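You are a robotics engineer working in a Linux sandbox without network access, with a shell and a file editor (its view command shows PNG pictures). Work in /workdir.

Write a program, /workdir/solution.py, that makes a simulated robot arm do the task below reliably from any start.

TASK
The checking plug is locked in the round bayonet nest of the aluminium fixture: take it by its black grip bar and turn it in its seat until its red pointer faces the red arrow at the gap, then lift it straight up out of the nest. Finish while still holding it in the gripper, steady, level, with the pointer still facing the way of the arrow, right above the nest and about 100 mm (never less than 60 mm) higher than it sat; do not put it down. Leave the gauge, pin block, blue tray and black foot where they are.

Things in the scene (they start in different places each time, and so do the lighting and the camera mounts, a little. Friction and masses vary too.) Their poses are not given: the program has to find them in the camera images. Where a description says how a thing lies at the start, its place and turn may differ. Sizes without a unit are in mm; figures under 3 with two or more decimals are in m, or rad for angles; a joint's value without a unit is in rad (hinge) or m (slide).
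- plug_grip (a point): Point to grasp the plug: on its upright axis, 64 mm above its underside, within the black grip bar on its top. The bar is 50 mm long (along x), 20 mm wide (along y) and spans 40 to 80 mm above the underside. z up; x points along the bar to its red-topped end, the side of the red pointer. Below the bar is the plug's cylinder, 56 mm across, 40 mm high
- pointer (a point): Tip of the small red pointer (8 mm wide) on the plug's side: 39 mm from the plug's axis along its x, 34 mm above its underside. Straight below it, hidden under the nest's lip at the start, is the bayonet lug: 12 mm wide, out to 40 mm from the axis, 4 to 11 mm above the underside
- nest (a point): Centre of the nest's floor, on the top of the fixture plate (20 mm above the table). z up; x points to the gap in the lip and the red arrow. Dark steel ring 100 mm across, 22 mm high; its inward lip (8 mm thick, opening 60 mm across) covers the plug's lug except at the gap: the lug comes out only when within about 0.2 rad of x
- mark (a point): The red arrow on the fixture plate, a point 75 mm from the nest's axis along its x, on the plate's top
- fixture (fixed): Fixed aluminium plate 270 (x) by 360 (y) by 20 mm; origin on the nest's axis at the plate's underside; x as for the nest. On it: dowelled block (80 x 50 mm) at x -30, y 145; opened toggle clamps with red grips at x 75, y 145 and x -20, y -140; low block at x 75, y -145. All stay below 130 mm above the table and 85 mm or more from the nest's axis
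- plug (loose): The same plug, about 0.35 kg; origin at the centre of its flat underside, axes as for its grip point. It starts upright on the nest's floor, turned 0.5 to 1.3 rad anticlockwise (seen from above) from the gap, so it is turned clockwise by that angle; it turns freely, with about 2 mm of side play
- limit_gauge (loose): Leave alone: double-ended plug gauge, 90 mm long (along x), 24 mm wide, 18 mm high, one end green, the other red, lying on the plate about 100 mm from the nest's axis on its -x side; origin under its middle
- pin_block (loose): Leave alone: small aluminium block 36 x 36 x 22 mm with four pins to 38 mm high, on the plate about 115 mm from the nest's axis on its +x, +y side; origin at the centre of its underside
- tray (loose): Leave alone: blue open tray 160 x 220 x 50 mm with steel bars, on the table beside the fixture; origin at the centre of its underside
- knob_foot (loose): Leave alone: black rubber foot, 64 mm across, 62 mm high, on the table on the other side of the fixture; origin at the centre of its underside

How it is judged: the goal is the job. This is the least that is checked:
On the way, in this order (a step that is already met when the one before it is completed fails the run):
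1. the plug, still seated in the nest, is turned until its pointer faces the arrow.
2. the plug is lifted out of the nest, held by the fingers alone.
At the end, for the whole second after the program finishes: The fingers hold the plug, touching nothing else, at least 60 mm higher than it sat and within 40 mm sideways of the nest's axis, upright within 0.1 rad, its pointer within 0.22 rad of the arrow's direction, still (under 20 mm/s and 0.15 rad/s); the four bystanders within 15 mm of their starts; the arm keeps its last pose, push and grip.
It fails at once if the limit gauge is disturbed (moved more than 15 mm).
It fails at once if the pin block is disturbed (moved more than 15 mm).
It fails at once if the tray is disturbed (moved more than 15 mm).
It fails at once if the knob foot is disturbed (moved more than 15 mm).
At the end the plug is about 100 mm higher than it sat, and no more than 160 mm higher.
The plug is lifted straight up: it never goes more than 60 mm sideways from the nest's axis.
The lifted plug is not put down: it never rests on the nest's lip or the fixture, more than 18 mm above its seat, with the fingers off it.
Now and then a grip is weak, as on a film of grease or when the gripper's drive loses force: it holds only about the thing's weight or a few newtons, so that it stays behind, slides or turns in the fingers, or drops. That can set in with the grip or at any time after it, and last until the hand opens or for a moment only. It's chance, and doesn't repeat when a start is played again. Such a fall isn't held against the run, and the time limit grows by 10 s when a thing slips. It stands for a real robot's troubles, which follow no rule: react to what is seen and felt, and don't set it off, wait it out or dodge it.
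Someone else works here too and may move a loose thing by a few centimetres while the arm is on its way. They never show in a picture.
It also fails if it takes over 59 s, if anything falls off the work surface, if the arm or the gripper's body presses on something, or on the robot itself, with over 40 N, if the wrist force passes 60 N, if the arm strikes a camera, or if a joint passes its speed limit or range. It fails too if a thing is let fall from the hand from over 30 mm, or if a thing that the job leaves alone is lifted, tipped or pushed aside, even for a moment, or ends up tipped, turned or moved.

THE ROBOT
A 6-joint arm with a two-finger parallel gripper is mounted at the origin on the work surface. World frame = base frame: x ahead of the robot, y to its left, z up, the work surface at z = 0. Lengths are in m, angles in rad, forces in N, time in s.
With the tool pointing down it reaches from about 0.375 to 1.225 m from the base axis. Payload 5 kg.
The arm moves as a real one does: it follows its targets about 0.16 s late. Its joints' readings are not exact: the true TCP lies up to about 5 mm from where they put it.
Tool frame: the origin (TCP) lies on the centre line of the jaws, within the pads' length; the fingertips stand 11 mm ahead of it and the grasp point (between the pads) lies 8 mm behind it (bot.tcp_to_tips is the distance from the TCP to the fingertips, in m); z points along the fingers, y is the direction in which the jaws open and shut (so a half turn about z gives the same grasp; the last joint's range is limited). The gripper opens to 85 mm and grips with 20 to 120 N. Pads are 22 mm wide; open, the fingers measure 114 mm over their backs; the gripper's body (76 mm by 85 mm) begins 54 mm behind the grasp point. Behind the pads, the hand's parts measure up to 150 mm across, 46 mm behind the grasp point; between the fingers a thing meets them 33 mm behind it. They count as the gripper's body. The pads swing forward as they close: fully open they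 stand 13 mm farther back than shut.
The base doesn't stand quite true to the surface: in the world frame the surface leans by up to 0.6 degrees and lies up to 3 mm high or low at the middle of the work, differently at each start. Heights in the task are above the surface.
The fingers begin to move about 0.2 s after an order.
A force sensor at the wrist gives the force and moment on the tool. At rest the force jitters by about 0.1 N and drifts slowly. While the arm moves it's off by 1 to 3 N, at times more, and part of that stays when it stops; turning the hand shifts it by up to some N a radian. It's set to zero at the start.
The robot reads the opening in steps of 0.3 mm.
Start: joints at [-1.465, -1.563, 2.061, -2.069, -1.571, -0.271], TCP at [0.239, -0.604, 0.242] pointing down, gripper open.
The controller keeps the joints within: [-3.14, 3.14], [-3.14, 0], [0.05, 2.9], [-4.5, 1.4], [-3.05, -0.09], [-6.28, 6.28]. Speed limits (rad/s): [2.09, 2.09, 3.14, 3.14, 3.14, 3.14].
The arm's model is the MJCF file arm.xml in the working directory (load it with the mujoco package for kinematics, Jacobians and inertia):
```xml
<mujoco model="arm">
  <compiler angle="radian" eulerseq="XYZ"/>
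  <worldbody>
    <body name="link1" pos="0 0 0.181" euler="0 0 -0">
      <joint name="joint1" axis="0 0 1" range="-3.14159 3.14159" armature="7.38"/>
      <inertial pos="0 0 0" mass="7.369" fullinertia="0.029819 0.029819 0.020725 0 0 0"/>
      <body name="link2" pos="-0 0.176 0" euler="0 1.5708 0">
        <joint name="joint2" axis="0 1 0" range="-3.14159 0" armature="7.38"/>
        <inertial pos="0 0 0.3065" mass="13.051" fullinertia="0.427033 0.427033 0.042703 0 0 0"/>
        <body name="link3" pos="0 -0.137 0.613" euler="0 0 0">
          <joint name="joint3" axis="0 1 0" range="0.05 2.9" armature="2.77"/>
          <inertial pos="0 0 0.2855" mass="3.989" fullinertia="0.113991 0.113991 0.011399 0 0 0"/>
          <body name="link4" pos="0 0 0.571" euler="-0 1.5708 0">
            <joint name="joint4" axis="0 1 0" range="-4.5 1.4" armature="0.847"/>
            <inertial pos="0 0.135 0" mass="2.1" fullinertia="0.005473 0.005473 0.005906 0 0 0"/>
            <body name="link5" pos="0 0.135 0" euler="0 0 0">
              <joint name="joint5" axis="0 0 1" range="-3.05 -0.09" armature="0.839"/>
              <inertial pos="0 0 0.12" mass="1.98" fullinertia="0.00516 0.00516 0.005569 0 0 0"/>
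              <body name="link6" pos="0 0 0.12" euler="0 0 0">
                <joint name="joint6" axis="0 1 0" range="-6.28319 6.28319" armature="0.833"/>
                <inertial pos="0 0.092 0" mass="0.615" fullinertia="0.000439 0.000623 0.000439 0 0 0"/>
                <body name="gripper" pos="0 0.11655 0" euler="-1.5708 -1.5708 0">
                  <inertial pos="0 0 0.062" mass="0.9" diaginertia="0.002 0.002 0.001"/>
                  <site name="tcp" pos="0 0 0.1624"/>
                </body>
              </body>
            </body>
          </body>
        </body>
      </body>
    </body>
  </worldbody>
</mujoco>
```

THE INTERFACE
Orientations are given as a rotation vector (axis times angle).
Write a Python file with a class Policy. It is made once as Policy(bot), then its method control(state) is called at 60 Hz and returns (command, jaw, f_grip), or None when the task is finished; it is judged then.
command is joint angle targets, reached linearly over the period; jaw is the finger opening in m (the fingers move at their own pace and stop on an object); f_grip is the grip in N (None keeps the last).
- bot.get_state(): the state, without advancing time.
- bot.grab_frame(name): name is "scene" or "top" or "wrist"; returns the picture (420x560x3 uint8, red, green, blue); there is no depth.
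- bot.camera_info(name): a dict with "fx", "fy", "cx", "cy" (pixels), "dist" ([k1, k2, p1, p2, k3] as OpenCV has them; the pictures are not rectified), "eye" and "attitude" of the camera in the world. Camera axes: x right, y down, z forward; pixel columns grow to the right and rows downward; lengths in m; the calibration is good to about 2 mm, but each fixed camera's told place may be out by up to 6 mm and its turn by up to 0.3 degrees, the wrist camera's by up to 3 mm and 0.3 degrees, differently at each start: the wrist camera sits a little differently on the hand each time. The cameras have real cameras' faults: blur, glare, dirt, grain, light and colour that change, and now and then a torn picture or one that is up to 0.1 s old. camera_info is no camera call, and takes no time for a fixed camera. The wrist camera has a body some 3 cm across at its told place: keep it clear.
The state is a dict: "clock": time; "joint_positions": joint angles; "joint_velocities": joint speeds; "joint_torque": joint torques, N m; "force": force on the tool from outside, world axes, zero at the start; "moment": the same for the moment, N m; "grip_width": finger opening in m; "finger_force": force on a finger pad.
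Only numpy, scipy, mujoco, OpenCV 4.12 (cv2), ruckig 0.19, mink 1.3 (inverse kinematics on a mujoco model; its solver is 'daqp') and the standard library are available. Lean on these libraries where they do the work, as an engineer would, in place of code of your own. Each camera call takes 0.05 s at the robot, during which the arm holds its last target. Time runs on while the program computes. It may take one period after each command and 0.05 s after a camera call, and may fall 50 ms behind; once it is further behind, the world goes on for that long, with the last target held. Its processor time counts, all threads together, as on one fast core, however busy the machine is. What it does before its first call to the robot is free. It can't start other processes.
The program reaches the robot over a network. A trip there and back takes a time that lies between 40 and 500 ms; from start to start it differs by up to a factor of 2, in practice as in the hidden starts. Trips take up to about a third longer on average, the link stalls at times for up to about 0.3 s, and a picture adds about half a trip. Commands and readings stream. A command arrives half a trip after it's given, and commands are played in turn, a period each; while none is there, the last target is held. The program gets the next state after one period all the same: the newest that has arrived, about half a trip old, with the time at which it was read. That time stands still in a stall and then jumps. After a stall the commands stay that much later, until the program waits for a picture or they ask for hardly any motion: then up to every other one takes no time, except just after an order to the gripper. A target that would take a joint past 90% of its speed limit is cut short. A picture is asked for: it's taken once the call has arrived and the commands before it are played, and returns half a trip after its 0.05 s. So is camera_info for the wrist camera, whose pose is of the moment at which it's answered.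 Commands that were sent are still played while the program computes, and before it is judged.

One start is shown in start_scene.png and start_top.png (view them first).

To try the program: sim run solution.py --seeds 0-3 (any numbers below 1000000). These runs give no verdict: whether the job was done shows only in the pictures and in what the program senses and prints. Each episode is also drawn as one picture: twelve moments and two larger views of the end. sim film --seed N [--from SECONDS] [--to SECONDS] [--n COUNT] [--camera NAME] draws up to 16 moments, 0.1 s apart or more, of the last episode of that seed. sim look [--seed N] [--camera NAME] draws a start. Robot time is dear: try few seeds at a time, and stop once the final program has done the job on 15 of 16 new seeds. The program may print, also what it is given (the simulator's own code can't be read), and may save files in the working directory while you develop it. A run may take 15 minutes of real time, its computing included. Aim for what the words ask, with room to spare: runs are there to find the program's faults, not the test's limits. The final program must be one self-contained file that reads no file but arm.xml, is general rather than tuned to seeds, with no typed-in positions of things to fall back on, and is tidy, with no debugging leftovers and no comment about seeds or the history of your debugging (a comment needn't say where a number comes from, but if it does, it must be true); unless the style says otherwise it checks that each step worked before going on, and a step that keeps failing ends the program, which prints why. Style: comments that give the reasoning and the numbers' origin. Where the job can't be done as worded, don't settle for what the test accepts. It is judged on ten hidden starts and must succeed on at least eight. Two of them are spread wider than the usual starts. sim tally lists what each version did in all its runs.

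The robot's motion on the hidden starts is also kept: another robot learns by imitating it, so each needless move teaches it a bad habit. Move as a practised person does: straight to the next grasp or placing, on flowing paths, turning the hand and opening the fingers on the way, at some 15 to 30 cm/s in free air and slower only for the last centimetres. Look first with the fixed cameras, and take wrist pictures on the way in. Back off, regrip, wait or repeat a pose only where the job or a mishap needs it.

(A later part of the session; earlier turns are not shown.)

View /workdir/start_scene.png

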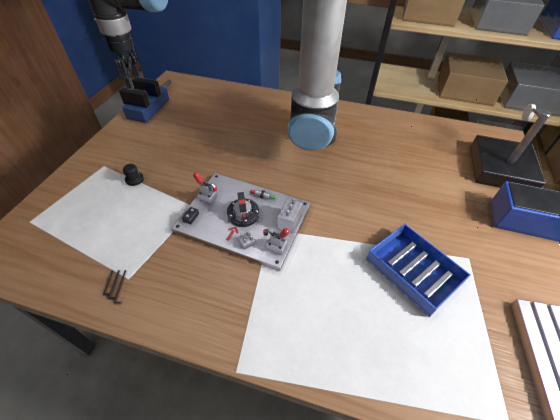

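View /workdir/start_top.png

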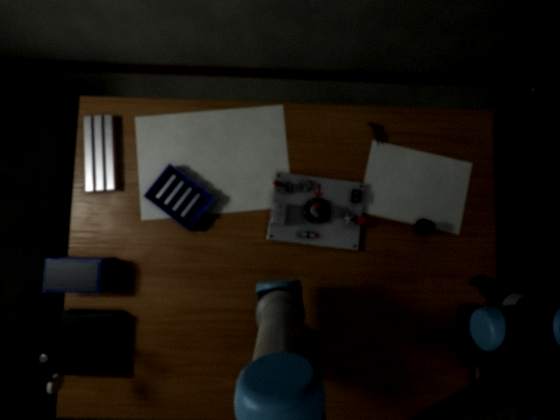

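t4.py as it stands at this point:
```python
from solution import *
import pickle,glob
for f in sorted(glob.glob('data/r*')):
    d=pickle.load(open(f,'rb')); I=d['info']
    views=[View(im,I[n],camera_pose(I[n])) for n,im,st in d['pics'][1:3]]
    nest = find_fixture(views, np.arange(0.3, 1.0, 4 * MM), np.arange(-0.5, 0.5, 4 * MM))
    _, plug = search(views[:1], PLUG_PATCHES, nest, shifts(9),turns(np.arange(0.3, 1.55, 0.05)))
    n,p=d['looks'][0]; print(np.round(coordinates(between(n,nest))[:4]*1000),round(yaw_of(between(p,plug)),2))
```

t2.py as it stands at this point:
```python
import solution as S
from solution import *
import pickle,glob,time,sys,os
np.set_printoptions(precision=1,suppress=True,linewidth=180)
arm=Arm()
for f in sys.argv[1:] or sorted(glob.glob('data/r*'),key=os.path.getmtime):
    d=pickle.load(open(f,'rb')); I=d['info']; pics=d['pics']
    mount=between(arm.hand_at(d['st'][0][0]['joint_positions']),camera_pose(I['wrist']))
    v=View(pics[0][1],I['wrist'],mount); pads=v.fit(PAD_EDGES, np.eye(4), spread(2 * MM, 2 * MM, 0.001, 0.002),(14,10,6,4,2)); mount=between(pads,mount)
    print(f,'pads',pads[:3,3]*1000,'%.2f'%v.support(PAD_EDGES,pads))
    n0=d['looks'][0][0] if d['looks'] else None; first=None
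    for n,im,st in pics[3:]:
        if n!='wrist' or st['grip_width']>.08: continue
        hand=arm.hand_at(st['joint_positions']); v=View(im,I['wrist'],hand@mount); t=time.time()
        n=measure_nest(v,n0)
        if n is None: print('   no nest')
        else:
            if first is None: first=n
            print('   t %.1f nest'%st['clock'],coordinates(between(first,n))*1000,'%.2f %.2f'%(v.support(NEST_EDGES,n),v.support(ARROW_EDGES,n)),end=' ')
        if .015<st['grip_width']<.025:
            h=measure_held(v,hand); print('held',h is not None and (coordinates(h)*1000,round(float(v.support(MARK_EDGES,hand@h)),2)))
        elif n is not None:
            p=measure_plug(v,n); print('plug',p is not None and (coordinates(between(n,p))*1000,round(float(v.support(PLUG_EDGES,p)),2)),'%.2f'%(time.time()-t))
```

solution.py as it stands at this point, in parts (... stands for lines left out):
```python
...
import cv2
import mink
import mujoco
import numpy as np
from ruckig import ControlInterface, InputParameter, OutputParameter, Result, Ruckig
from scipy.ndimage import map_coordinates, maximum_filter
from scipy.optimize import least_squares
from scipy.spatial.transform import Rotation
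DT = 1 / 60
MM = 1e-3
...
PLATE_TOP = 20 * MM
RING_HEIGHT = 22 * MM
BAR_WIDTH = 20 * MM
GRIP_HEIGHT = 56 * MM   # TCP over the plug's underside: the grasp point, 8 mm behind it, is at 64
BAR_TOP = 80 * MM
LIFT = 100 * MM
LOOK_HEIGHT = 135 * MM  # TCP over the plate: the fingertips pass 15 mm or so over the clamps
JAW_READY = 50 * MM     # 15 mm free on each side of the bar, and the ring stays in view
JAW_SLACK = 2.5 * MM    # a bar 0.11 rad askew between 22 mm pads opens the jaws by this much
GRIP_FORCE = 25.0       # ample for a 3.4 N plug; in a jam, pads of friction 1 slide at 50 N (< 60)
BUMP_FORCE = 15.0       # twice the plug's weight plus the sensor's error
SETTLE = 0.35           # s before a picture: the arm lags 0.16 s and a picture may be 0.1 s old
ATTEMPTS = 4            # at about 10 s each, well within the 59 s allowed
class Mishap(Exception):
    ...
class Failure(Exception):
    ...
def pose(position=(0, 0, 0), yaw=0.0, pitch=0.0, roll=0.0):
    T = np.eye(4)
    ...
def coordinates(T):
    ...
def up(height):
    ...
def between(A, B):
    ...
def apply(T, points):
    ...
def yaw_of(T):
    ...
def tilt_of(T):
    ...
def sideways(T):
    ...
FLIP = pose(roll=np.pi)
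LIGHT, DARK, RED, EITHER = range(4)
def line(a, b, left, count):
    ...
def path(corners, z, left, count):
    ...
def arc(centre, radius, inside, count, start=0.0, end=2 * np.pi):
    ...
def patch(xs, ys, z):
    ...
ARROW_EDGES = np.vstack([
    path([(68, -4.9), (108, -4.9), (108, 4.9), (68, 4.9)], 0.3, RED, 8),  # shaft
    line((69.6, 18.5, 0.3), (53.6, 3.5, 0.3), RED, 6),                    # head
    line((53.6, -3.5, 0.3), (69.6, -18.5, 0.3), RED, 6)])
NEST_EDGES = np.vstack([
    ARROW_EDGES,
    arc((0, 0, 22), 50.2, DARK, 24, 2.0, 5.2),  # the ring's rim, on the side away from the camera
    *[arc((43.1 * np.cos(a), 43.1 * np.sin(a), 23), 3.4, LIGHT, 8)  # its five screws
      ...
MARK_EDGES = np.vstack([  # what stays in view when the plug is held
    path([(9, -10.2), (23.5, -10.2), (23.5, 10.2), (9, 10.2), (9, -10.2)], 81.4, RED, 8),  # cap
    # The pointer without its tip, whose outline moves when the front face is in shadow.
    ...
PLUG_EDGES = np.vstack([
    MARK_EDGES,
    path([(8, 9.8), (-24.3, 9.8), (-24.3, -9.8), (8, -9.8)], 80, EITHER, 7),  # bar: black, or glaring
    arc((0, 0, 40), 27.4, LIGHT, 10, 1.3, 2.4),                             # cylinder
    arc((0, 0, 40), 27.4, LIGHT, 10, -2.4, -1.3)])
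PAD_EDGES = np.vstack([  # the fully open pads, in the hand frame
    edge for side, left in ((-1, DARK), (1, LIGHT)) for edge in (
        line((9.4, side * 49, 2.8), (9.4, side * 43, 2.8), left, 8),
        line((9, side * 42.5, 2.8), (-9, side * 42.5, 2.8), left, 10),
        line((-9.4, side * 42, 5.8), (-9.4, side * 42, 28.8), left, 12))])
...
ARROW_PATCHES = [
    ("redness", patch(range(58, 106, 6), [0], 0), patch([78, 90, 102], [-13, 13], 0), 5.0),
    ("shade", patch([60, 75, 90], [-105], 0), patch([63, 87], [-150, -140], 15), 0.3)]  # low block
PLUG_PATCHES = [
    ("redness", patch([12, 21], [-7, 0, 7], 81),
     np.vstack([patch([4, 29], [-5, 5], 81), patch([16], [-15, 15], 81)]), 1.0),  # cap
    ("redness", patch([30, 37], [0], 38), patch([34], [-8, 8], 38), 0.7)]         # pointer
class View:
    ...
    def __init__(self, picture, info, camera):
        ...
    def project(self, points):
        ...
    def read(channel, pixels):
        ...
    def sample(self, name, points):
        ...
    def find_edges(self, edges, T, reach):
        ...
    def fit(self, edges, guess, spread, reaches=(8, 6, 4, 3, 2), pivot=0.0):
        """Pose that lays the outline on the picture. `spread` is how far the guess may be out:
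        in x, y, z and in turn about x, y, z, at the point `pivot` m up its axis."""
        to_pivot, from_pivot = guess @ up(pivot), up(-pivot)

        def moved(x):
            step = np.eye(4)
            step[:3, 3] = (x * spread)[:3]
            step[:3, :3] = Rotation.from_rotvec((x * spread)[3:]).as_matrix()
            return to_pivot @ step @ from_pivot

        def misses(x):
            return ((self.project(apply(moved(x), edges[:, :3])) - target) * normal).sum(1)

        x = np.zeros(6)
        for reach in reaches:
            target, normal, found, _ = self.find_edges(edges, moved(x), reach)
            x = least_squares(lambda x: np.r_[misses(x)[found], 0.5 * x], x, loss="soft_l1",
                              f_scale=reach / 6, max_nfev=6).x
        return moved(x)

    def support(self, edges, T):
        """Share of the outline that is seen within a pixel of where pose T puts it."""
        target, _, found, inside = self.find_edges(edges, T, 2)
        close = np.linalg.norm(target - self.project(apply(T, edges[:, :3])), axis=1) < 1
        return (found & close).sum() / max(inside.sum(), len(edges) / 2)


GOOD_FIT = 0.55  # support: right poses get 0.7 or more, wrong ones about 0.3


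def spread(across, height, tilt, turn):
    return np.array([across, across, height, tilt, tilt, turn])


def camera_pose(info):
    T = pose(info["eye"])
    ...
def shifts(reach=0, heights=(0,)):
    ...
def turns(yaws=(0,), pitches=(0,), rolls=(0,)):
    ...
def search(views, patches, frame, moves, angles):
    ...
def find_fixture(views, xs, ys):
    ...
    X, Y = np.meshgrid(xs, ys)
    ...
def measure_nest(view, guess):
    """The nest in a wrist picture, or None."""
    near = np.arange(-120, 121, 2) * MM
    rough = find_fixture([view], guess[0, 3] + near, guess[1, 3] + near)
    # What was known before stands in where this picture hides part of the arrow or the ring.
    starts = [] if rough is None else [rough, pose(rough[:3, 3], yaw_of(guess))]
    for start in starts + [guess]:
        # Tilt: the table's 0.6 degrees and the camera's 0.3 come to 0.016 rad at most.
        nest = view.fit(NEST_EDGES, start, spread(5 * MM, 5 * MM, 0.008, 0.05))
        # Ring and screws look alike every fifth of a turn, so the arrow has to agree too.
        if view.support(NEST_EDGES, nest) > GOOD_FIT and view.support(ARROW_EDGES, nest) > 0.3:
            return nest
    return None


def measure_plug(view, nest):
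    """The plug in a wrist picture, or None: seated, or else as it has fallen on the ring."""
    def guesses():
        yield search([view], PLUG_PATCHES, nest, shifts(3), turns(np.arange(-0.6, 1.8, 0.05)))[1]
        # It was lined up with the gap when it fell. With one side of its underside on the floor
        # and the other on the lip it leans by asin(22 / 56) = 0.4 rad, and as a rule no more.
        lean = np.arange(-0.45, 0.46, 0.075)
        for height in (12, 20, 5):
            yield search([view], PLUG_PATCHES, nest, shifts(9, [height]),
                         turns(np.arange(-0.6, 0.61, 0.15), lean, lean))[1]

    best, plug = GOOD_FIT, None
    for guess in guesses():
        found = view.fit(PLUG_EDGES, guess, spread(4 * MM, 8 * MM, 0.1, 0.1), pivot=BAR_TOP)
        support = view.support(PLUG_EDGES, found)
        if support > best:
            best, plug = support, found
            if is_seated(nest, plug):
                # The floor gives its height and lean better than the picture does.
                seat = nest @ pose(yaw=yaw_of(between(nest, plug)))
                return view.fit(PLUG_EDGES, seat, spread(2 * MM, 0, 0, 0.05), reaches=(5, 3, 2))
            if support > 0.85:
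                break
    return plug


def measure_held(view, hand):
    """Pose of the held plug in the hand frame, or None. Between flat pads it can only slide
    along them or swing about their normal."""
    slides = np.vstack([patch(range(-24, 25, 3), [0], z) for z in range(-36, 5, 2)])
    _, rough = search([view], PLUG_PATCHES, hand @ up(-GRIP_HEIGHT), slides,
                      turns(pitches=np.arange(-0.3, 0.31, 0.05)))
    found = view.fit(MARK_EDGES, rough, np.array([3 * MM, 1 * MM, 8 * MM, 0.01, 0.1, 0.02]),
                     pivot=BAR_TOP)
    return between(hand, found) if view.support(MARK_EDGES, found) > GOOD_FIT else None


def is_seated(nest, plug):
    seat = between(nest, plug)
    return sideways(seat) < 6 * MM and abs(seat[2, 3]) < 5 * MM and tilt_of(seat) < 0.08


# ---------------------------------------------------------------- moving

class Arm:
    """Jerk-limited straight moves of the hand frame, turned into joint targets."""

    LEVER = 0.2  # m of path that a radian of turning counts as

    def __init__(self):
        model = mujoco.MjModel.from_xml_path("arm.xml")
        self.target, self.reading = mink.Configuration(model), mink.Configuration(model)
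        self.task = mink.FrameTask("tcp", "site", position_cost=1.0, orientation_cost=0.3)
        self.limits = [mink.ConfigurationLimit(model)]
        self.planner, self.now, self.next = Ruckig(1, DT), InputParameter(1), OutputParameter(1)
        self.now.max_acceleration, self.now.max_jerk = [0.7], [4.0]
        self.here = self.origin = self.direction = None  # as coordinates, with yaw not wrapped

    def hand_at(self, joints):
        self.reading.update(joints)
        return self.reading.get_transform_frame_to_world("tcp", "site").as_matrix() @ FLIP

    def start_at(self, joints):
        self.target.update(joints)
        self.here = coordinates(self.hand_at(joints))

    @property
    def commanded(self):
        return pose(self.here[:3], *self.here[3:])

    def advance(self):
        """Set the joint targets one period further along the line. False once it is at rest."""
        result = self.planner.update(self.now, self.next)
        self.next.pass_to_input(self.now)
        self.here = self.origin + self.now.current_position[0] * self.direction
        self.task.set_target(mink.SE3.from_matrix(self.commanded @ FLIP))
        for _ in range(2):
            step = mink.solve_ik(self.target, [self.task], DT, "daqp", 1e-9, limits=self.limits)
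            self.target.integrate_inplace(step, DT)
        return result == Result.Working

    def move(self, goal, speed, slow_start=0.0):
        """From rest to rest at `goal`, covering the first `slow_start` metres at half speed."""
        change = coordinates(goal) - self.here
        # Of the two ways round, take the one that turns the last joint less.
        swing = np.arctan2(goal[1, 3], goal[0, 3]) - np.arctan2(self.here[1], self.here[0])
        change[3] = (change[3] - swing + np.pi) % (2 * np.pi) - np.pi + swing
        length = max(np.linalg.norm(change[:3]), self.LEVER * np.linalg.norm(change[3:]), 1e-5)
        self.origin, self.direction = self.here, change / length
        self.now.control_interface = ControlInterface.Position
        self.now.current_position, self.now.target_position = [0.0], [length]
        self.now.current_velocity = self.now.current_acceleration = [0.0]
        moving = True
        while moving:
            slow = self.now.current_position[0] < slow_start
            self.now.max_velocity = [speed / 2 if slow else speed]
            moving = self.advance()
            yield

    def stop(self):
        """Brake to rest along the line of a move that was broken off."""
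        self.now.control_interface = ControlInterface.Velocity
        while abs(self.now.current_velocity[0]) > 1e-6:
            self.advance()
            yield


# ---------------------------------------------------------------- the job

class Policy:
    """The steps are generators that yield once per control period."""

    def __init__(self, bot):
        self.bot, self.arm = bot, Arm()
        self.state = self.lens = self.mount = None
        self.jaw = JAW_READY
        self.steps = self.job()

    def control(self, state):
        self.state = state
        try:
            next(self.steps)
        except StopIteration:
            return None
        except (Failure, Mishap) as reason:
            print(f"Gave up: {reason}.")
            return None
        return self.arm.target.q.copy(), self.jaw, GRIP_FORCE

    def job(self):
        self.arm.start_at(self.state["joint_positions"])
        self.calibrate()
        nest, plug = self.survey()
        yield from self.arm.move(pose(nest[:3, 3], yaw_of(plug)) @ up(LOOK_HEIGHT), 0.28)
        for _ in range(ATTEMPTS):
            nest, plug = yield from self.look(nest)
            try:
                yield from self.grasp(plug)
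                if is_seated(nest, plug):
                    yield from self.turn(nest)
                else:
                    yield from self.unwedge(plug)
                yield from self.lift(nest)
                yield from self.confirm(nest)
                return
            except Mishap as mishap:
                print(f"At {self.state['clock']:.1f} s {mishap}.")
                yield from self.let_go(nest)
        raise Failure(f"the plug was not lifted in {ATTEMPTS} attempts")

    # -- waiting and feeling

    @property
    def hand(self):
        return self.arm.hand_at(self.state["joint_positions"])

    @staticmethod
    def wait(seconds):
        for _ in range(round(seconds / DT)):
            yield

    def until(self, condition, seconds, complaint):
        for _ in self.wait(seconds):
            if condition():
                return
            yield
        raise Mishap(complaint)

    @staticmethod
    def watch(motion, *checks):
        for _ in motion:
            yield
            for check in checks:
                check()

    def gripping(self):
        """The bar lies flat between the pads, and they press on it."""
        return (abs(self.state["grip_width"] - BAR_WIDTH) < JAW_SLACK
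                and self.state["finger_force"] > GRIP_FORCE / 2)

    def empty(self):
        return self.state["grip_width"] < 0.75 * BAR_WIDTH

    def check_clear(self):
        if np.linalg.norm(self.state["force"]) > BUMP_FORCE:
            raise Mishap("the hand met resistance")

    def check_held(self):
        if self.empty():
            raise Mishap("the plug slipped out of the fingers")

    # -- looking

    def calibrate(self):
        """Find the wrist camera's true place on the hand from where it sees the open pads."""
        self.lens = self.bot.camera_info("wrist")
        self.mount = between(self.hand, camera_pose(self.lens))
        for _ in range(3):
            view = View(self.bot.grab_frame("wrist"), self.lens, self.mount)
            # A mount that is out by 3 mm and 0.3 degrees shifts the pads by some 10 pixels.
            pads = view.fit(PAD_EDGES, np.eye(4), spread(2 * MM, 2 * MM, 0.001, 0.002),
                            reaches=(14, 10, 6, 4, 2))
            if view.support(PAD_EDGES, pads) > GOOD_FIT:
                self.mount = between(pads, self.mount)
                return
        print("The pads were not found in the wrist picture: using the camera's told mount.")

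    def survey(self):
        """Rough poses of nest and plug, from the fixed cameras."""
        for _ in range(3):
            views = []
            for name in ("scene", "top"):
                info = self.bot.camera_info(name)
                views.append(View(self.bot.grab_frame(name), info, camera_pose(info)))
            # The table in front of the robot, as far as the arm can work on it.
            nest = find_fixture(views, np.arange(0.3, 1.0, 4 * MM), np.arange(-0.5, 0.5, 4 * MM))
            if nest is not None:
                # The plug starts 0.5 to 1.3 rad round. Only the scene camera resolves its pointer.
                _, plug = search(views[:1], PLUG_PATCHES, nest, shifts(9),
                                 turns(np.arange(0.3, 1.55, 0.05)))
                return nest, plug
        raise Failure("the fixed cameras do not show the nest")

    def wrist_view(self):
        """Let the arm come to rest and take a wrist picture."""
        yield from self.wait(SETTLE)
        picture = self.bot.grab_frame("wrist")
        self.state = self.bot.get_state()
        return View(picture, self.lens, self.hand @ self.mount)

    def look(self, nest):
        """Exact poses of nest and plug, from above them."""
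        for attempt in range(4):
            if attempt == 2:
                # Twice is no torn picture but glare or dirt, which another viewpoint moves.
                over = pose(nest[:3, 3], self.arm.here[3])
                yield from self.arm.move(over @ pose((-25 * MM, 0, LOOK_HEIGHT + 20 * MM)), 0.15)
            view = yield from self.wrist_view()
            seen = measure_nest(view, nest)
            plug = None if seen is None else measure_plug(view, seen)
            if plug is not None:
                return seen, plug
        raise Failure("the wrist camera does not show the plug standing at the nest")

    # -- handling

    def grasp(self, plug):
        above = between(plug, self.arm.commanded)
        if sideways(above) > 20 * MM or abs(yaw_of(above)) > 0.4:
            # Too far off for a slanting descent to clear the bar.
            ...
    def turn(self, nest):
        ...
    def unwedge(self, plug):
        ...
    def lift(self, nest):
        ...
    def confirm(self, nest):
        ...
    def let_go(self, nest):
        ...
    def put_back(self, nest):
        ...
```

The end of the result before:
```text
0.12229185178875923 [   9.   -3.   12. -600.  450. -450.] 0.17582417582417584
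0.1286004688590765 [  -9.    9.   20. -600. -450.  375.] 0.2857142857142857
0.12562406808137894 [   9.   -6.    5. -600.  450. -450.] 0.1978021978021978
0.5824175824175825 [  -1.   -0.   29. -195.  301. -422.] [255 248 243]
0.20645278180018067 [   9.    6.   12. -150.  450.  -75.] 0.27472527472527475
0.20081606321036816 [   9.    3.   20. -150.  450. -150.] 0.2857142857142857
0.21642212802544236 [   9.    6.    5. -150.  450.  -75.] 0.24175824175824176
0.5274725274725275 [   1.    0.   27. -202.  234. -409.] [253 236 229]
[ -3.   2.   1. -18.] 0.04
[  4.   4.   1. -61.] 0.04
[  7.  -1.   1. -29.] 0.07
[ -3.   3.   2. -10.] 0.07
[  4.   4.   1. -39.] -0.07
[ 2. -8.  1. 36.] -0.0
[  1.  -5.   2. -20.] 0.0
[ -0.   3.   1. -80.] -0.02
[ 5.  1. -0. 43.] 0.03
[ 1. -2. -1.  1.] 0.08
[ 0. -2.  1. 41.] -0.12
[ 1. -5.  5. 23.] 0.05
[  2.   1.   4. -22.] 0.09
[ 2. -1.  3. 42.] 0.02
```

```bash
cd /workdir; python - <<'E'
s=open('solution.py').read()
def rep(a,b):
    global s
    assert s.count(a)==1,a
    s=s.replace(a,b)
rep("def measure_plug(view, nest):","def measure_plug(view, nest, hand):")
rep('''        # It was lined up''','''        # Glare can bleach the red cap, but the hand is already lined up with the bar.
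        yield nest @ pose(yaw=yaw_of(between(nest, hand)))
        # It was lined up''')
rep("# It was lined up with the gap when it fell.","# A fallen plug faces the gap, roughly.")
rep('''            best, plug = support, found
            if is_seated(nest, plug):
                # The floor gives its height and lean better than the picture does.
                seat = nest @ pose(yaw=yaw_of(between(nest, plug)))
                return view.fit(PLUG_EDGES, seat, spread(2 * MM, 0, 0, 0.05), reaches=(5, 3, 2))
            if support > 0.85:
                break
    return plug
''','''            best, plug = support, found
        if best > SURE_FIT:
            break
    if plug is not None and is_seated(nest, plug):
        # The floor gives its height and lean better than the picture does.
        seat = nest @ pose(yaw=yaw_of(between(nest, plug)))
        plug = view.fit(PLUG_EDGES, seat, spread(2 * MM, 0, 0, 0.05), reaches=(5, 3, 2))
    return plug
''')
i=s.index("    best, plug = GOOD_FIT, None"); j=s.index("    if plug is not None and is_seated")
s=s[:i]+"    plug = best_fit(view, PLUG_EDGES, guesses(), spread(4 * MM, 8 * MM, 0.1, 0.1))\n"+s[j:]
rep("def measure_plug(",'''def best_fit(view, edges, guesses, doubt):
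    """The best supported of the plug poses fitted from the guesses, or None if all are poor."""
    best, plug = GOOD_FIT, None
    for guess in guesses:
        # The bar's top is what a picture places best, so the fit turns the plug about it.
        found = view.fit(edges, guess, doubt, pivot=BAR_TOP)
        support = view.support(edges, found)
        if support > best:
            best, plug = support, found
        if best > SURE_FIT:
            break
    return plug


def measure_plug(''')
i=s.index("    slides = np.vstack"); j=s.index("def is_seated")
s=s[:i]+'''    def guesses():
        planned = hand @ up(-GRIP_HEIGHT)
        yield planned
        slides = np.vstack([patch(range(-24, 25, 3), [0], z) for z in range(-36, 5, 2)])
        for swings in ([0], np.arange(-0.3, 0.31, 0.05)):
            yield search([view], PLUG_PATCHES, planned, slides, turns(pitches=swings))[1]

    plug = best_fit(view, MARK_EDGES, guesses(), np.array([3 * MM, MM, 8 * MM, 0.01, 0.1, 0.02]))
    return None if plug is None else between(hand, plug)


'''+s[j:]
rep("GOOD_FIT = 0.55  # support: right poses get 0.7 or more, wrong ones about 0.3","# Support: a right pose gets 0.7 to 1, less under glare; a wrong one typically 0.3.\nGOOD_FIT, SURE_FIT = 0.55, 0.85")
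rep("measure_plug(view, seen)","measure_plug(view, seen, self.hand)")
open('solution.py','w').write(s)
E
sed -i 's/measure_plug(v,n)/measure_plug(v,n,hand)/' t2.py; python t2.py | grep -o 'held.*\|plug.*'
cat > t5.py <<'E'
from solution import *
import pickle,glob
np.set_printoptions(precision=1,suppress=True,linewidth=180)
arm=Arm(); rng=np.random.default_rng(0)
def spoil(im,v,plug,mode):
    im=im.astype('f4')
    if mode=='spec':
        m=np.zeros(im.shape[:2],'f4'); cv2.fillPoly(m,[np.int32(v.project(apply(plug,np.array([(-24.3,-9.8,80),(23.5,-10,81),(23.5,10,81),(-24.3,9.8,80)])*MM))*16)],1,shift=4); im+=170*cv2.GaussianBlur(m,(0,0),.7)[...,None]
    if mode=='blur': im=cv2.GaussianBlur(im,(0,0),2)
    if mode=='dark': im=im*.3+rng.normal(0,5,im.shape)
    if mode=='bright': im=im*1.9
    if mode=='veil':
        y,x=np.mgrid[:420,:560]; a=.8*np.exp(-((x-300)**2+(y-225)**2)/2/40**2)[...,None]; im=im*(1-a)+a*200
    if mode=='tear': k=rng.integers(150,300); im[k:]=np.roll(im[k:],int(rng.choice([-12,-5,5,12])),1)
    return im.clip(0,255).astype('u1')
for mode in('spec','blur','dark','bright','veil','tear'):
  print(mode)
  for f in sorted(glob.glob('data/r*'))[::2]:
    d=pickle.load(open(f,'rb')); I=d['info']['wrist']; n0,p0=d['looks'][0]
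    _,im,st=d['pics'][3]; hand=arm.hand_at(st['joint_positions']); v=View(im,I,hand@d['mount']); n0=measure_nest(v,n0); p0=measure_plug(v,n0,hand)
    v=View(spoil(im,v,p0,mode),I,hand@d['mount']); n=measure_nest(v,n0@pose((.004,-.004,.002),.05)); p=n is not None and measure_plug(v,n,hand)
    print('  ',n is not None and (coordinates(between(n0,n))*1000,round(float(v.support(NEST_EDGES,n)),2)),isinstance(p,np.ndarray) and (coordinates(between(p0,p))*1000,round(float(v.support(PLUG_EDGES,p)),2)),end=' ')
    _,im,st=d['pics'][-1]; hand=arm.hand_at(st['joint_positions']); v=View(im,I,hand@d['mount'])
    if st['grip_width']<.03:
        h=measure_held(View(spoil(im,v,hand@up(-.056),mode),I,hand@d['mount']),hand); print(h is not None and coordinates(h)[[2,4]]*1000,end='')
    print()
E
python t5.py | sed 's/array//g'
```

```text
plug (array([ -0.3,   0.1,   0. , 994. ,   0. ,   0. ]), 0.97) 0.12
held (array([  0.2,   0.4, -55.7,   3.3,   3.4,   2. ]), 0.98)
plug (array([  -0.1,   -0.7,    0. , 1291.3,    0. ,    0. ]), 0.97) 0.13
held (array([  0.3,   0.5, -55.7,  -0.5,   5.4,   4.3]), 1.0)
plug (array([  0.2,   0.9,   0. , 935.5,   0. ,   0. ]), 0.98) 0.12
held (array([  0.2,   0.2, -57. ,   5.3,  -8.7,   0.8]), 0.98)
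plug (array([  0.8,   1.2,   0. , 594.7,   0. ,   0. ]), 0.99) 0.12
held (array([  0.6,   0.2, -54.6,   2.3,   3.5,  -0.7]), 1.0)
plug (array([   0.3,    1.5,    0. , 1176.6,    0. ,    0. ]), 0.97) 0.12
held (array([  0.3,   0.4, -55.5,   3.9,   5. ,   3. ]), 0.94)
plug (array([  0.7,   1. ,   0. , 679.6,   0. ,   0. ]), 0.98) 0.12
held (array([ -0.2,   0.3, -55.1,   5.9,  14.3,   1.2]), 0.98)
plug (array([  0.4,   0.3,   0. , 576.2,   0. ,   0. ]), 0.98) 0.12
held (array([  0. ,  -0.3, -55.7,   3.7,   3.6,  -3. ]), 0.98)
plug (array([  1.3,   0.3,   0. , 965.7,   0. ,   0. ]), 0.97) 0.13
plug (array([-0.9,  0.7, -0. ,  6.7,  0. ,  0. ]), 0.95) 0.12
held (array([  0.6,   0.5, -55.8,   1.4,  -3. ,   3.7]), 0.98)
plug (array([  0.8,  -0.5,   0. , 647.6,   0. ,   0. ]), 0.98) 0.12
held (array([  0.5,   0.7, -68.4,  -5.1,  -7.8,   5.6]), 1.0)
held (array([  0.6,   0.6, -68.5,  -2.8,  -8.6,   4.8]), 1.0)
held (array([  0.6,   0.5, -68.4,  -1.8,  -8.4,   3.8]), 1.0)
plug (array([   0.9,    1.4,    0. , 1043.9,    0. ,    0. ]), 0.96) 0.13
held (array([ -0.2,   0.7, -81.3,  -6.5,  -1.2,   8.9]), 1.0)
held (array([ -0.4,   0.7, -81.3,  -6.7,   0.9,   9. ]), 1.0)
plug (array([-0.6, -1. ,  0. , -6.5,  0. ,  0. ]), 0.96) 0.12
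held (array([  0.1,   0.3, -55.4,   0.9,   8.8,   3.1]), 0.98)
plug (array([  0.5,  -1.1,   0. , 937.3,   0. ,   0. ]), 0.89) 0.13
plug (array([   5.3,    0.1,   11.9,  159.8, -406.1,  -74.3]), 0.92) 1.43
held (array([ -0.7,   0.5, -56.6,  -4.3,  -5.3,   3.9]), 0.98)
plug (array([   0.3,    0.9,   -0. , 1225.2,    0. ,    0. ]), 0.98) 0.12
plug False 0.84
plug False 0.84
plug False 1.05
plug False 0.86
plug (array([  -1. ,   -0.9,    0. , 1225.6,    0. ,    0. ]), 0.91) 0.13
plug False 0.85
plug False 0.87
plug False 0.82
plug False 0.83
plug (array([   0.7,    0.3,    0. , 1206.1,    0. ,    0. ]), 0.95) 0.12
plug (array([   4.1,    1.4,    9.1,  447.6, -318.8,   12.6]), 1.0) 0.38
held (array([ -0.2,   0.8, -55.7,   1.4,  -4. ,   8.3]), 0.98)
spec
   (([-0. ,  0. ,  0. ,  0. , -0.1,  0.1]), 0.86) (([ 0. ,  0. ,  0. ,  3.4, -0.1, -0. ]), 0.53) [-55.5   4.1]
   (([ 0. , -0. , -0. ,  0. ,  0.1, -0. ]), 0.94) (([ 0.2,  0. , -0. ,  2.6,  0.1,  0.1]), 0.54) [-68.3  -6.1]
   (([ 0. , -0. , -0. ,  0.1, -0.2,  0.3]), 0.87) (([-0.5,  0. , -0. ,  3.6, -0.4,  0. ]), 0.7) [-57.   -8.7]
   (([-0. ,  0. , -0.2, -0.1, -3.8,  2.9]), 0.84) (([-0.2, -0.2, -0.2, -4.7, -4.1, -2.6]), 0.47) 
   (([ 0. , -0. ,  0. ,  0.1,  0.1,  0.1]), 0.74) (([-0. ,  0. ,  0. ,  2. ,  0. ,  0.1]), 0.63) [-52.9  21.5]
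   (([ 0. , -0. ,  0. ,  0.1,  0.2, -0.1]), 0.84) (([-0.3,  0.1,  0. ,  0.3,  0.2,  0.2]), 0.56) [-49.9  38.6]
   (([ 0. ,  0.6,  0.3, -7.1,  1.5, 22.8]), 0.84) (([  1. ,   1. ,   0.3, -10.4, -17.5,  14.7]), 0.53) [-56.5  -5.1]
blur
   (([-0. ,  0.1,  0.1, -0. ,  0.6, -0.7]), 0.87) (([-0. , -0. ,  0.1,  2.6,  0.9,  0.1]), 0.93) [-56.   -1.9]
   (([ 0. ,  0. ,  0.1,  0.1,  2.4, -3.1]), 0.92) (([-0.2, -0.1,  0.1,  5.9,  3.8, -1. ]), 0.86) [-69.  -14.4]
   (([ 0. ,  0.1,  0.2,  0.2,  0.6, -1.2]), 0.86) (([-0. , -0. ,  0.2,  2.2,  1.3, -0.2]), 0.98) [-56.8 -10.1]
   (([-0.1,  0.1, -0.1, -0.3, -2.9,  1.1]), 0.83) (([ 0.1, -0.2, -0.1,  3.4, -2. , -2.3]), 0.88) 
   (([-0. ,  0.1, -0. , -0.1, -0.8, -0.6]), 0.72) (([ 0. , -0. , -0. , -0.6,  0. , -0.9]), 0.92) [-55.9  -4.9]
   (([-0.1,  0.1,  0.1, -0.2, -0.2, -1.6]), 0.8) (([-0.1, -0.1,  0.1,  3.5,  1.4, -0.8]), 0.95) [-56.2  -6.6]
   (([-0.1,  0.7,  0.3, -7.1, -1.2, 23.5]), 0.83) (([  1.6,   0.8,   0.3,  -2.9, -19.8,  12.8]), 0.97) [-57.1 -13.3]
dark
   (([-0. , -0. ,  0. , -0.2, -1.2,  0.8]), 0.82) (([ 0.1, -0. ,  0. , -0.4, -1.3, -0.6]), 0.92) [-54.5  -5.2]
   (([-0. , -0. , -0. ,  0.2,  2.6, -2.1]), 0.82) (([-0.4, -0. , -0. , -2.1,  3.4, -0.1]), 0.71) [-68.1  -3.4]
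   (([ 0. ,  0.1,  0. ,  0.8,  0.6, -0.5]), 0.81) (([-0. ,  0. ,  0. , -7.3,  0.7,  0.2]), 0.85) False
   (([-0. , -0. , -0.2, -0.1, -3.7,  3. ]), 0.85) (([ 0.3, -0.2, -0.2,  2.5, -4. , -2.5]), 0.9) 
   (([ 0. ,  0. ,  0.1, -0.2,  1.7, -0.4]), 0.69) (([-0.1,  0.1,  0.1, -2.8,  1.3,  1.1]), 0.89) [-55.8  11.8]
   (([ 0. ,  0.1,  0.1,  0.3, -0.1, -0.2]), 0.82) (([-0. ,  0. ,  0.1, -0.1,  0.1, -0.2]), 0.91) [-55.9  -0.9]
   (([-0.1,  0.5,  0.3, -6.7,  7.2, 18.1]), 0.81) (([  0.8,   1.1,   0.3,  -7.6, -10.4,  16.5]), 0.95) [-58.3  -9.7]
bright
   (([ 0. , -0. ,  0. , -0.1, -0.3,  0.7]), 0.86) (([ 0.1, -0. ,  0. , -4.3, -0.7,  0.1]), 0.91) [-55.6   4.3]
   (([ 0. , -0. ,  0. , -0.4, -2.4,  1.9]), 0.93) (([ 0.2, -0. ,  0. , -0.7, -3.1,  0.1]), 0.98) [-68.2  -7.5]
   (([ 0. , -0. , -0. ,  0.2,  0. ,  0. ]), 0.9) (([ 0. , -0. , -0. , -0.4, -0. ,  0. ]), 0.98) [-57.   -8.6]
   (([  0.1,  -1.3,  -1.1,  10.9,  -7.9, -50.9]), 0.66) (([  2.8,  -0.2,  -0.1,  16.3, -45.5,  -4.8]), 0.78) 
   (([ -0.3,  -0.6,  -0.2,   0.9,  27. , -21.1]), 0.7) (([-2.6,  0.7, -0.1, -6.8, 32.8, 10. ]), 0.84) [-55.7  -2.2]
   (([  0.1,  -1.7,  -2. ,  13.7, -11.8, -60.4]), 0.67) (([ -4.3,  -2.8,  -1.8,   4.6,  52. , -33. ]), 0.53) [-54.1  22.2]
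   (([ 0. ,  0.6,  0.2, -6.5, -0.8, 24.2]), 0.86) (([  1.7,   0.8,   0.2, -14.6, -19.9,  13.8]), 0.93) [-56.5  -3.9]
veil
   (([-0. ,  0. ,  0. ,  0.1,  0.1,  0. ]), 0.86) (([ 0. ,  0. ,  0. , -0.4,  0. ,  0.1]), 0.97) [-55.7   1.1]
   (([ 0. ,  0. ,  0. ,  0. , -0.6,  0.3]), 0.93) (([ 0.1,  0. ,  0. ,  1.2, -0.7, -0.1]), 0.86) [-68.3 -10.7]
   (([ 0. ,  0. , -0. ,  0.1, -0.8,  0.6]), 0.89) (([ 0. , -0. , -0. ,  0.6, -0.9, -0.3]), 0.98) [-56.9  -8.3]
   (([-0. ,  0. , -0.1, -0.1, -1.5,  1.1]), 0.85) (([ 0.1, -0.1, -0.1,  0. , -1.5, -1. ]), 0.9) 
   (([ -0.1,  -0.5,   0.3,   4.2,  16.4, -29.8]), 0.62) (([-2.6, -0.2,  0.3,  0.6, 33.8, -3.5]), 0.8) [-55.9  -1.8]
   (([ 0. , -0. ,  0. ,  0. ,  0.1,  0. ]), 0.84) (([ 0.1,  0. ,  0. , -0.2,  0. ,  0.1]), 0.95) [-55.8  -5.5]
   (([ 0. ,  0.6,  0.3, -7. ,  1.9, 22.5]), 0.85) (([  1.5,   1. ,   0.3,  -6. , -17. ,  14.8]), 0.98) [-56.6 -10.5]
tear
   (([ 0. , -0.2, -0. ,  5.3, -5.8, -9.2]), 0.75) (([-0.4, -0.6, -0. ,  1.2,  4.5, -9.8]), 0.93) [-56.    0.5]
   False False [-68.4  -8.3]
   (([  1. ,  -3.3,  -5.4,  19.4, -12.4, -31.2]), 0.59) (([  0.9,  -4. ,   1.7,   4.5,   0.9, -13.9]), 0.82) [-56.3  -5.8]
   False False 
   False False [-55.9  -2.6]
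   (([ -0. ,  -0. ,   1.1,   0.7,   9.3, -14.6]), 0.73) (([-0.9,  0.3,  1.1, -1.1, 17. ,  3.4]), 0.84) [-55.8  -4.8]
   False False [-56.3  -4.5]
```

```bash
cd /workdir; python - <<'E'
s=open('solution.py').read()
def rep(a,b):
    global s
    assert s.count(a)==1,a
    s=s.replace(a,b)
rep('''        x = np.zeros(6)
''','''        def residuals(x):
            # arcsinh mutes the edges that caught on something else; x itself is the prior.
            scale = reach / 5
            return np.r_[scale * np.arcsinh(misses(x)[found] / scale), 0.7 * x]

        x = np.zeros(6)
''')
rep('''least_squares(lambda x: np.r_[misses(x)[found], 0.5 * x], x, loss="soft_l1",
                              f_scale=reach / 6, max_nfev=6).x''','''least_squares(residuals, x, max_nfev=6).x''')
rep('''        # Tilt: the table's 0.6 degrees and the camera's 0.3 come to 0.016 rad at most.
        nest = view.fit(NEST_EDGES, start, spread(5 * MM, 5 * MM, 0.008, 0.05))
''','''        nest = view.fit(NEST_EDGES, start, spread(5 * MM, 5 * MM, 0, 0.05), reaches=(8, 6, 4))
        # Only now the tilt, which rests on few edges: the table's 0.6 degrees and the camera's
        # 0.3 come to 0.016 rad at most.
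        nest = view.fit(NEST_EDGES, nest, spread(2 * MM, 2 * MM, 0.004, 0.02), reaches=(4, 3, 2))
''')
i=s.index("        for attempt in range(4):\n            if attempt == 2"); j=s.index("    # -- handling")
s=s[:i]+'''        best, found = 0.0, None
        for attempt in range(4):
            if attempt == 2:
                # Twice is no torn picture but glare or dirt, which another viewpoint moves.
                over = pose(nest[:3, 3], self.arm.here[3])
                yield from self.arm.move(over @ pose((-25 * MM, 0, LOOK_HEIGHT + 20 * MM)), 0.15)
            view = yield from self.wrist_view()
            seen = measure_nest(view, nest)
            plug = None if seen is None else measure_plug(view, seen, self.hand)
            if plug is not None:
                support = min(view.support(NEST_EDGES, seen), view.support(PLUG_EDGES, plug))
                if support > best:
                    best, found = support, (seen, plug)
            # A middling fit may be millimetres out, so it has to compete with a second picture.
            if found is not None and (best > 0.7 or attempt > 0):
                return found
        raise Failure("the wrist camera does not show the plug standing at the nest")

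'''+s[j:]
open('solution.py','w').write(s)
E
python t5.py | sed 's/array//g';  python t2.py | sed 's/array//g'|cut -c1-190; python t4.py >/dev/null
```

```text
spec
   (([-0. ,  0. ,  0. , -0. , -0.1, -0. ]), 0.86) (([ 0.2, -0. ,  0. ,  4.3, -0. , -0. ]), 0.53) [-55.5   4. ]
   (([ 0. , -0. , -0. ,  0. ,  0.1,  0. ]), 0.94) (([ 0.4, -0. , -0. ,  3.5,  0. ,  0. ]), 0.6) [-68.1  -6.7]
   (([ 0. , -0. , -0. ,  0.1,  0.1,  0. ]), 0.85) (([-0.6, -0.1, -0. ,  5.6,  0.1,  0.1]), 0.71) [-56.9  -8.4]
   (([-0. ,  0. , -0. , -0. , -0.4,  0.3]), 0.84) (([-0.3,  0. , -0. , -4.1, -0.4, -0.2]), 0.48) 
   (([ 0. , -0. ,  0. ,  0. ,  0.2,  0. ]), 0.73) (([ 0. , -0. ,  0. ,  3.3,  0.1,  0.2]), 0.64) [-53.   21.1]
   (([-0. , -0. ,  0. ,  0.1,  0.1,  0. ]), 0.84) (([-0.2,  0. ,  0. ,  0.3,  0. ,  0.1]), 0.55) [-50.  38.]
   (([-0. ,  0. , -0. , -0. , -0.1,  0.1]), 0.84) (([-0.1,  0. , -0. , -0. , -0.1, -0. ]), 0.49) [-56.5  -4.4]
blur
   (([-0. ,  0.1,  0.1, -0. ,  0.4, -0.9]), 0.87) (([-0. , -0.1,  0.1,  2.8,  0.9, -0.2]), 0.93) [-56.   -1.8]
   (([ 0. ,  0.1,  0.1, -0.5, -0. , -1.1]), 0.91) (([-0. , -0.2,  0.1,  6.4,  0.6, -0.9]), 0.85) [-68.8 -13.5]
   (([ 0. ,  0.1,  0.1, -0.2,  0.5, -1. ]), 0.85) (([-0. , -0. ,  0.1,  2.8,  1.1, -0.2]), 0.97) [-56.7  -9.7]
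   (([-0.1,  0.1,  0. , -0.2, -1.1, -0.6]), 0.83) (([ 0. , -0.1,  0. ,  2.1,  0.2, -1.2]), 0.87) 
   (([-0. ,  0.1,  0. , -0.2, -0.1, -0.6]), 0.72) (([-0. , -0. ,  0. ,  0. ,  0.4, -0.5]), 0.92) [-55.9  -4.8]
   (([-0.1,  0.1,  0. , -0.1, -1.5, -0.6]), 0.79) (([-0. , -0.1,  0. ,  2.7, -0. , -1.7]), 0.95) [-56.2  -6.5]
   (([-0.1,  0.1,  0. , -0. , -2.2,  0.4]), 0.83) (([ 0.1, -0.1,  0. ,  2.6, -1.6, -1.6]), 0.96) [-57.  -13.2]
dark
   (([ 0. , -0. ,  0. , -0.1, -0.8,  0.2]), 0.81) (([ 0.1, -0. ,  0. , -1.1, -0.7, -0.6]), 0.91) [-54.6  -8.8]
   (([-0. ,  0. , -0.1,  0. , -0.2, -0.1]), 0.84) (([-0.1, -0. , -0.1, -2.4, -0.1, -0.2]), 0.73) [-68.5  -6. ]
   (([-0. ,  0. , -0.1,  0.9,  1.2, -0.9]), 0.82) (([ -0.1,   0. ,  -0.1, -10.4,   1.4,   0.4]), 0.85) [-57.5   5.4]
   (([-0. , -0. , -0. , -0.1, -0.8,  0.9]), 0.85) (([ 0.2, -0. , -0. ,  2.1, -1.1, -0.4]), 0.9) 
   (([ 0. ,  0.1,  0.1, -0.3,  1. ,  0. ]), 0.7) (([-0.1,  0.1,  0.1, -2.7,  0.6,  0.9]), 0.89) [-55.8  11.6]
   (([ 0.1,  0.1,  0.1,  0.4, -0.5,  0.1]), 0.81) (([ 0. ,  0. ,  0.1,  0.1, -0.3, -0.4]), 0.9) [-56.6  -3.4]
   (([-0. ,  0. ,  0.1,  0.4, -0.1, -0.6]), 0.77) (([-0.2, -0. ,  0.1, -2.1,  0.4, -0.4]), 0.88) [-57.2   4.3]
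bright
   (([ 0. , -0.1,  0. , -0.2, -0.2,  0.5]), 0.86) (([ 0.1, -0. ,  0. , -5.6, -0.5,  0.1]), 0.91) [-55.6   4. ]
   (([ 0. , -0.1,  0. , -0.5, -0.5,  0.6]), 0.94) (([ 0.1, -0. ,  0. , -1.1, -0.8,  0.2]), 0.98) [-68.   -6.3]
   (([ 0. , -0. , -0. ,  0.2, -0.8,  0.6]), 0.9) (([ 0.1, -0. , -0. , -0.3, -1. , -0.3]), 0.98) [-56.9  -8.3]
   (([ 0. , -0.5, -1.2,  2. , -3.5, -3.3]), 0.75) (([-1.6, -0.3, -1.2, 12.8,  2. , -4.4]), 0.73) 
   (([ 0. , -0. , -0. ,  0. , -0.1,  0.1]), 0.73) (([ 0.1,  0. , -0. , -1.2, -0.1, -0. ]), 0.97) [-55.6  -0.6]
   (([ 0. , -0.1, -0.2, -0.2,  0.8,  0.2]), 0.84) (([-0.3,  0.1, -0.2, -7.4,  0.1,  0.9]), 0.78) [-54.3  21.2]
   (([ 0. , -0.1, -0.1,  0.5, -1.4,  0.9]), 0.86) (([ 0.1, -0.1, -0.1, -9.8, -1.6, -0.6]), 0.92) [-56.5  -3.3]
veil
   (([-0.,  0.,  0.,  0.,  0., -0.]), 0.86) (([ 0. ,  0. ,  0. , -0.4,  0. , -0. ]), 0.97) [-55.6   1. ]
   (([ 0. ,  0. ,  0. ,  0.2, -1.5,  0.2]), 0.94) (([ 0.1, -0. ,  0. ,  1.4, -1.3, -0.7]), 0.86) [-68.1 -10.2]
   (([ 0. ,  0. , -0.1,  0.2, -2.5,  2.4]), 0.88) (([ 0.2, -0. , -0.1,  0.8, -3.4, -0.6]), 0.98) [-56.9  -9.6]
   (([-0. ,  0. , -0. , -0. , -0.7,  0.6]), 0.85) (([ 0.1, -0. , -0. ,  0.3, -0.8, -0.4]), 0.92) 
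   (([-0. ,  0. , -0. , -0. , -0.3,  0.1]), 0.72) (([ 0. ,  0. , -0. ,  0.2, -0.3, -0.1]), 0.96) [-55.8  -1.8]
   (([ 0. , -0. ,  0. ,  0.1,  0.1,  0.1]), 0.84) (([ 0.1,  0. ,  0. , -0.5, -0. ,  0.1]), 0.95) [-55.7  -5.1]
   (([-0. ,  0. ,  0. ,  0. ,  0. , -0.1]), 0.85) (([ 0.1, -0. ,  0. ,  0.1,  0.1, -0. ]), 0.98) [-56.5 -10.7]
tear
   (([-0. , -0. ,  0.2,  0.5,  0.4, -2.3]), 0.8) (([-0.1, -0.1,  0.2,  0.8,  2.2, -0.9]), 0.93) [-56.6  -3.8]
   False False [-68.1  -7.4]
   False False [-56.  -4.]
   (([  0.1,  -0.7,  -0.2,   9. ,  -5.3, -10.3]), 0.56) (([-0.5, -3.7, -0.2, 95. ,  8.6, -7.8]), 0.63) 
   False False [-55.6  -1.1]
   (([ 0. ,  0. ,  0.2,  0.6, -0.3, -2.1]), 0.73) (([-0. , -0.1,  0.2,  0.8,  1.8, -1. ]), 0.87) [-55.2  -2.7]
   False False [-56.3  -3.9]
data/r1433713.pkl pads [0.5 1.  1.3] 1.00
   t 5.6 nest [-0.  0.  0. -0.  0. -0.] 0.86 1.00 plug (([ -0.3,   0. ,  -0. , 994.3,   0. ,   0. ]), 0.97) 0.14
   t 10.8 nest [-0.2 -0.5  0.2  0.   2.1 -0.2] 0.80 1.00 held (([  0.2,   0.3, -55.6,   1.4,   3.5,   1.5]), 0.98)
data/r1548321.pkl pads [-1.   0.4  0.8] 1.00
   t 4.9 nest [ 0.  0.  0.  0.  0. -0.] 0.82 1.00 plug (([   0.2,   -0.4,    0. , 1293.3,    0. ,    0. ]), 0.97) 0.15
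   t 10.3 nest [-0.5  0.2  0.2 -0.7  4.6 -1.1] 0.82 1.00 held (([  0.3,   0.5, -55.7,   0.7,   5.5,   3.7]), 1.0)
data/r1548025.pkl pads [-2.1  2.  -0.6] 1.00
   t 6.2 nest [ 0.  0.  0. -0.  0. -0.] 0.88 1.00 plug (([ -0.1,   0.7,   0. , 935.3,   0. ,   0. ]), 0.98) 0.15
   t 11.6 nest [ 0.3 -0.7  0.2 -0.3 -0.9 -2.6] 0.84 1.00 held (([  0.2,   0.2, -56.9,   3.4,  -8.4,   1. ]), 0.98)
data/r1489396.pkl pads [-0.1  0.4  0.4] 0.97
   t 5.3 nest [ 0.  0.  0. -0.  0.  0.] 0.96 1.00 plug (([  1.1,   1.3,  -0. , 595. ,   0. ,   0. ]), 0.99) 0.16
   t 10.4 nest [-0.1 -0.3  0.1 -0.7  5.9 -4.6] 0.81 1.00 held (([  0.6,   0.2, -54.6,   2.1,   3.5,  -0.5]), 1.0)
data/r1832542.pkl pads [-2.3  0.1 -1.2] 1.00
   t 5.3 nest [0. 0. 0. 0. 0. 0.] 0.83 1.00 plug (([   0.4,    1.5,   -0. , 1177.4,    0. ,    0. ]), 0.97) 0.15
   t 11.0 nest [ 0.1 -0.3  0.2 -0.2  2.3 -3.8] 0.83 1.00 held (([  0. ,   0.3, -55.6,   4. ,   7.4,   2.4]), 0.94)
data/r1731524.pkl pads [-1.8  0.3  2.2] 1.00
   t 5.1 nest [0. 0. 0. 0. 0. 0.] 0.98 1.00 plug (([  0.7,   1. ,   0. , 679.6,   0. ,   0. ]), 0.98) 0.15
   t 10.1 nest [-0.4  0.  -0.   0.1  3.3  1. ] 0.83 1.00 held (([ -0.2,   0.3, -55. ,   3.9,  14.7,   1.5]), 0.98)
data/r1546250.pkl pads [ 1.1  2.9 -1.2] 1.00
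   t 5.1 nest [ 0. -0. -0. -0.  0.  0.] 0.94 1.00 plug (([  0.3,   0.2,   0. , 575.8,   0. ,   0. ]), 0.97) 0.15
   t 10.0 nest [ 0.1 -0.2  0.2  0.2 -3.6  2.7] 0.83 1.00 held (([  0. ,  -0.2, -55.7,   4.3,   3.8,  -3. ]), 0.98)
data/r1670565.pkl pads [-3.  -0.   1.5] 0.98
   t 5.4 nest [ 0.  0.  0. -0.  0. -0.] 0.73 0.53 plug (([  1.2,   0.3,  -0. , 965.4,   0. ,   0. ]), 0.97) 0.16
   t 11.0 nest [ 0.1 -0.6  0.2 -1.8 -0.4  0.5] 0.77 0.50 plug (([-1. ,  0.6,  0. ,  7.6,  0. ,  0. ]), 0.95) 0.15
   t 14.8 nest [-0.  -0.7  0.4 -1.7 -0.7  0.6] 0.67 0.50 held (([  0.6,   0.4, -55.7,   0.9,  -1.5,   3.1]), 0.98)
data/r1519300.pkl pads [ 0.4 -1.7 -0. ] 1.00
   t 5.2 nest [-0.  0. -0. -0.  0.  0.] 0.94 1.00 plug (([  0.4,  -0.7,   0. , 647.2,   0. ,   0. ]), 0.98) 0.15
   t 9.9 nest [-0.7 -0.1  0.5 -0.5  1.6  0.9] 0.83 1.00 held (([  0.6,   0.5, -68.3,  -2.7,  -7.7,   3.7]), 1.0)
   t 10.7 nest [-0.5 -0.3  0.1 -0.4  1.1  0.8] 0.83 1.00 held (([  0.6,   0.5, -68.3,  -1.9,  -8. ,   3.5]), 1.0)
   t 11.9 nest [-0.6 -0.3  0.  -0.3 -0.3  0.2] 0.81 1.00 held (([  0.6,   0.4, -68.2,  -1.8,  -7.3,   2.8]), 0.98)
data/r1616530.pkl pads [-0.9  0.9  1. ] 1.00
   t 5.4 nest [-0.  0.  0. -0.  0.  0.] 0.85 1.00 plug (([   0.8,    1.3,    0. , 1043.6,    0. ,    0. ]), 0.96) 0.15
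   t 10.7 nest [ 0.   0.1  0.1 -0.4  1.5 -0.7] 0.83 1.00 held (([ -0.4,   0.4, -80.9,  -2. ,   2.7,   6. ]), 1.0)
   t 11.6 nest [ 0.1  0.1  0.2 -0.3  1.4 -0.5] 0.84 1.00 held (([ -0.3,   0.4, -80.7,  -1.7,   3.4,   6.2]), 0.98)
   t 15.4 nest [-0.   0.1  0.1 -0.5  1.7 -0.5] 0.90 1.00 plug (([-0.6, -1.1, -0. , -6.2,  0. ,  0. ]), 0.96) 0.15
   t 19.4 nest [ 0.1  0.1  0.2 -0.3  1.5 -0.5] 0.82 1.00 held (([  0.1,   0.3, -55.4,   1. ,   8.9,   2.6]), 0.98)
data/r1807637.pkl pads [ 1.3  0.4 -1. ] 1.00
   t 6.0 nest [ 0. -0.  0. -0.  0. -0.] 0.85 1.00 plug (([  0.9,   0.2,  -0. , 940. ,   0. ,   0. ]), 0.99) 0.15
   t 14.8 nest [ 0.2 -0.3  0.  -0.6  3.1 -3.8] 0.91 1.00 plug (([   5.3,    0.1,   11.8,  160.2, -403.6,  -74.8]), 0.91) 0.84
   t 20.6 nest [ 0.1 -0.4  0.3 -0.7  5.6 -8.2] 0.82 1.00 held (([ -0.7,   0.3, -56.5,  -4.8,  -4.6,   2.7]), 0.98)
data/r1773047.pkl pads [-3.1  1.7 -0.1] 1.00
   t 5.8 nest [ 0.  0.  0. -0.  0. -0.] 0.84 1.00 plug (([   0.3,    0.9,    0. , 1225.5,    0. ,    0. ]), 0.98) 0.15
   t 14.6 nest [-0.7 -0.9  0.  -2.8  4.6 -2.3] 0.86 1.00 plug False 0.92
   t 16.9 nest [-0.7 -0.9  0.  -2.8  4.5 -2.3] 0.86 1.00 plug False 0.91
   t 18.9 nest [-0.8 -0.8 -0.1 -2.8  3.3 -2.7] 0.85 1.00 plug False 0.88
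   t 20.3 nest [-0.7 -0.8 -0.1 -2.9  3.4 -2.7] 0.85 1.00 plug False 0.90
data/r1587844.pkl pads [-3.  -0.1 -2.2] 1.00
   t 4.8 nest [ 0.  0.  0. -0.  0.  0.] 0.85 1.00 plug (([  -0.7,   -0.9,    0. , 1226.7,    0. ,    0. ]), 0.92) 0.16
   t 13.1 nest [-0.   0.3 -0.1 -1.  -2.2  2.4] 0.92 1.00 plug False 0.90
   t 15.5 nest [-0.   0.4 -0.  -1.  -2.3  2.4] 0.92 1.00 plug False 0.88
   t 18.1 nest [-0.2  0.4 -0.1 -0.9  1.5  2.5] 0.89 1.00 plug False 0.90
   t 19.8 nest [-0.1  0.4 -0.1 -1.2  1.   2.8] 0.87 1.00 plug False 0.90
data/r1762225.pkl pads [-0.9 -0.6 -1.8] 0.98
   t 5.3 nest [ 0. -0. -0. -0.  0. -0.] 0.85 1.00 plug (([   0.9,    0.4,    0. , 1207.8,    0. ,    0. ]), 0.95) 0.16
   t 14.1 nest [ 0.4 -0.6 -0.  -0.7  0.6 -5. ] 0.94 1.00 plug (([   4.1,    1.4,    9.1,  447.4, -317.1,   13.1]), 1.0) 0.41
   t 20.2 nest [ 0.3 -0.7  0.  -0.8  2.9 -4.7] 0.83 1.00 held (([ -0.2,   0.7, -55.7,   3.7,  -3.7,   7. ]), 0.98)
```

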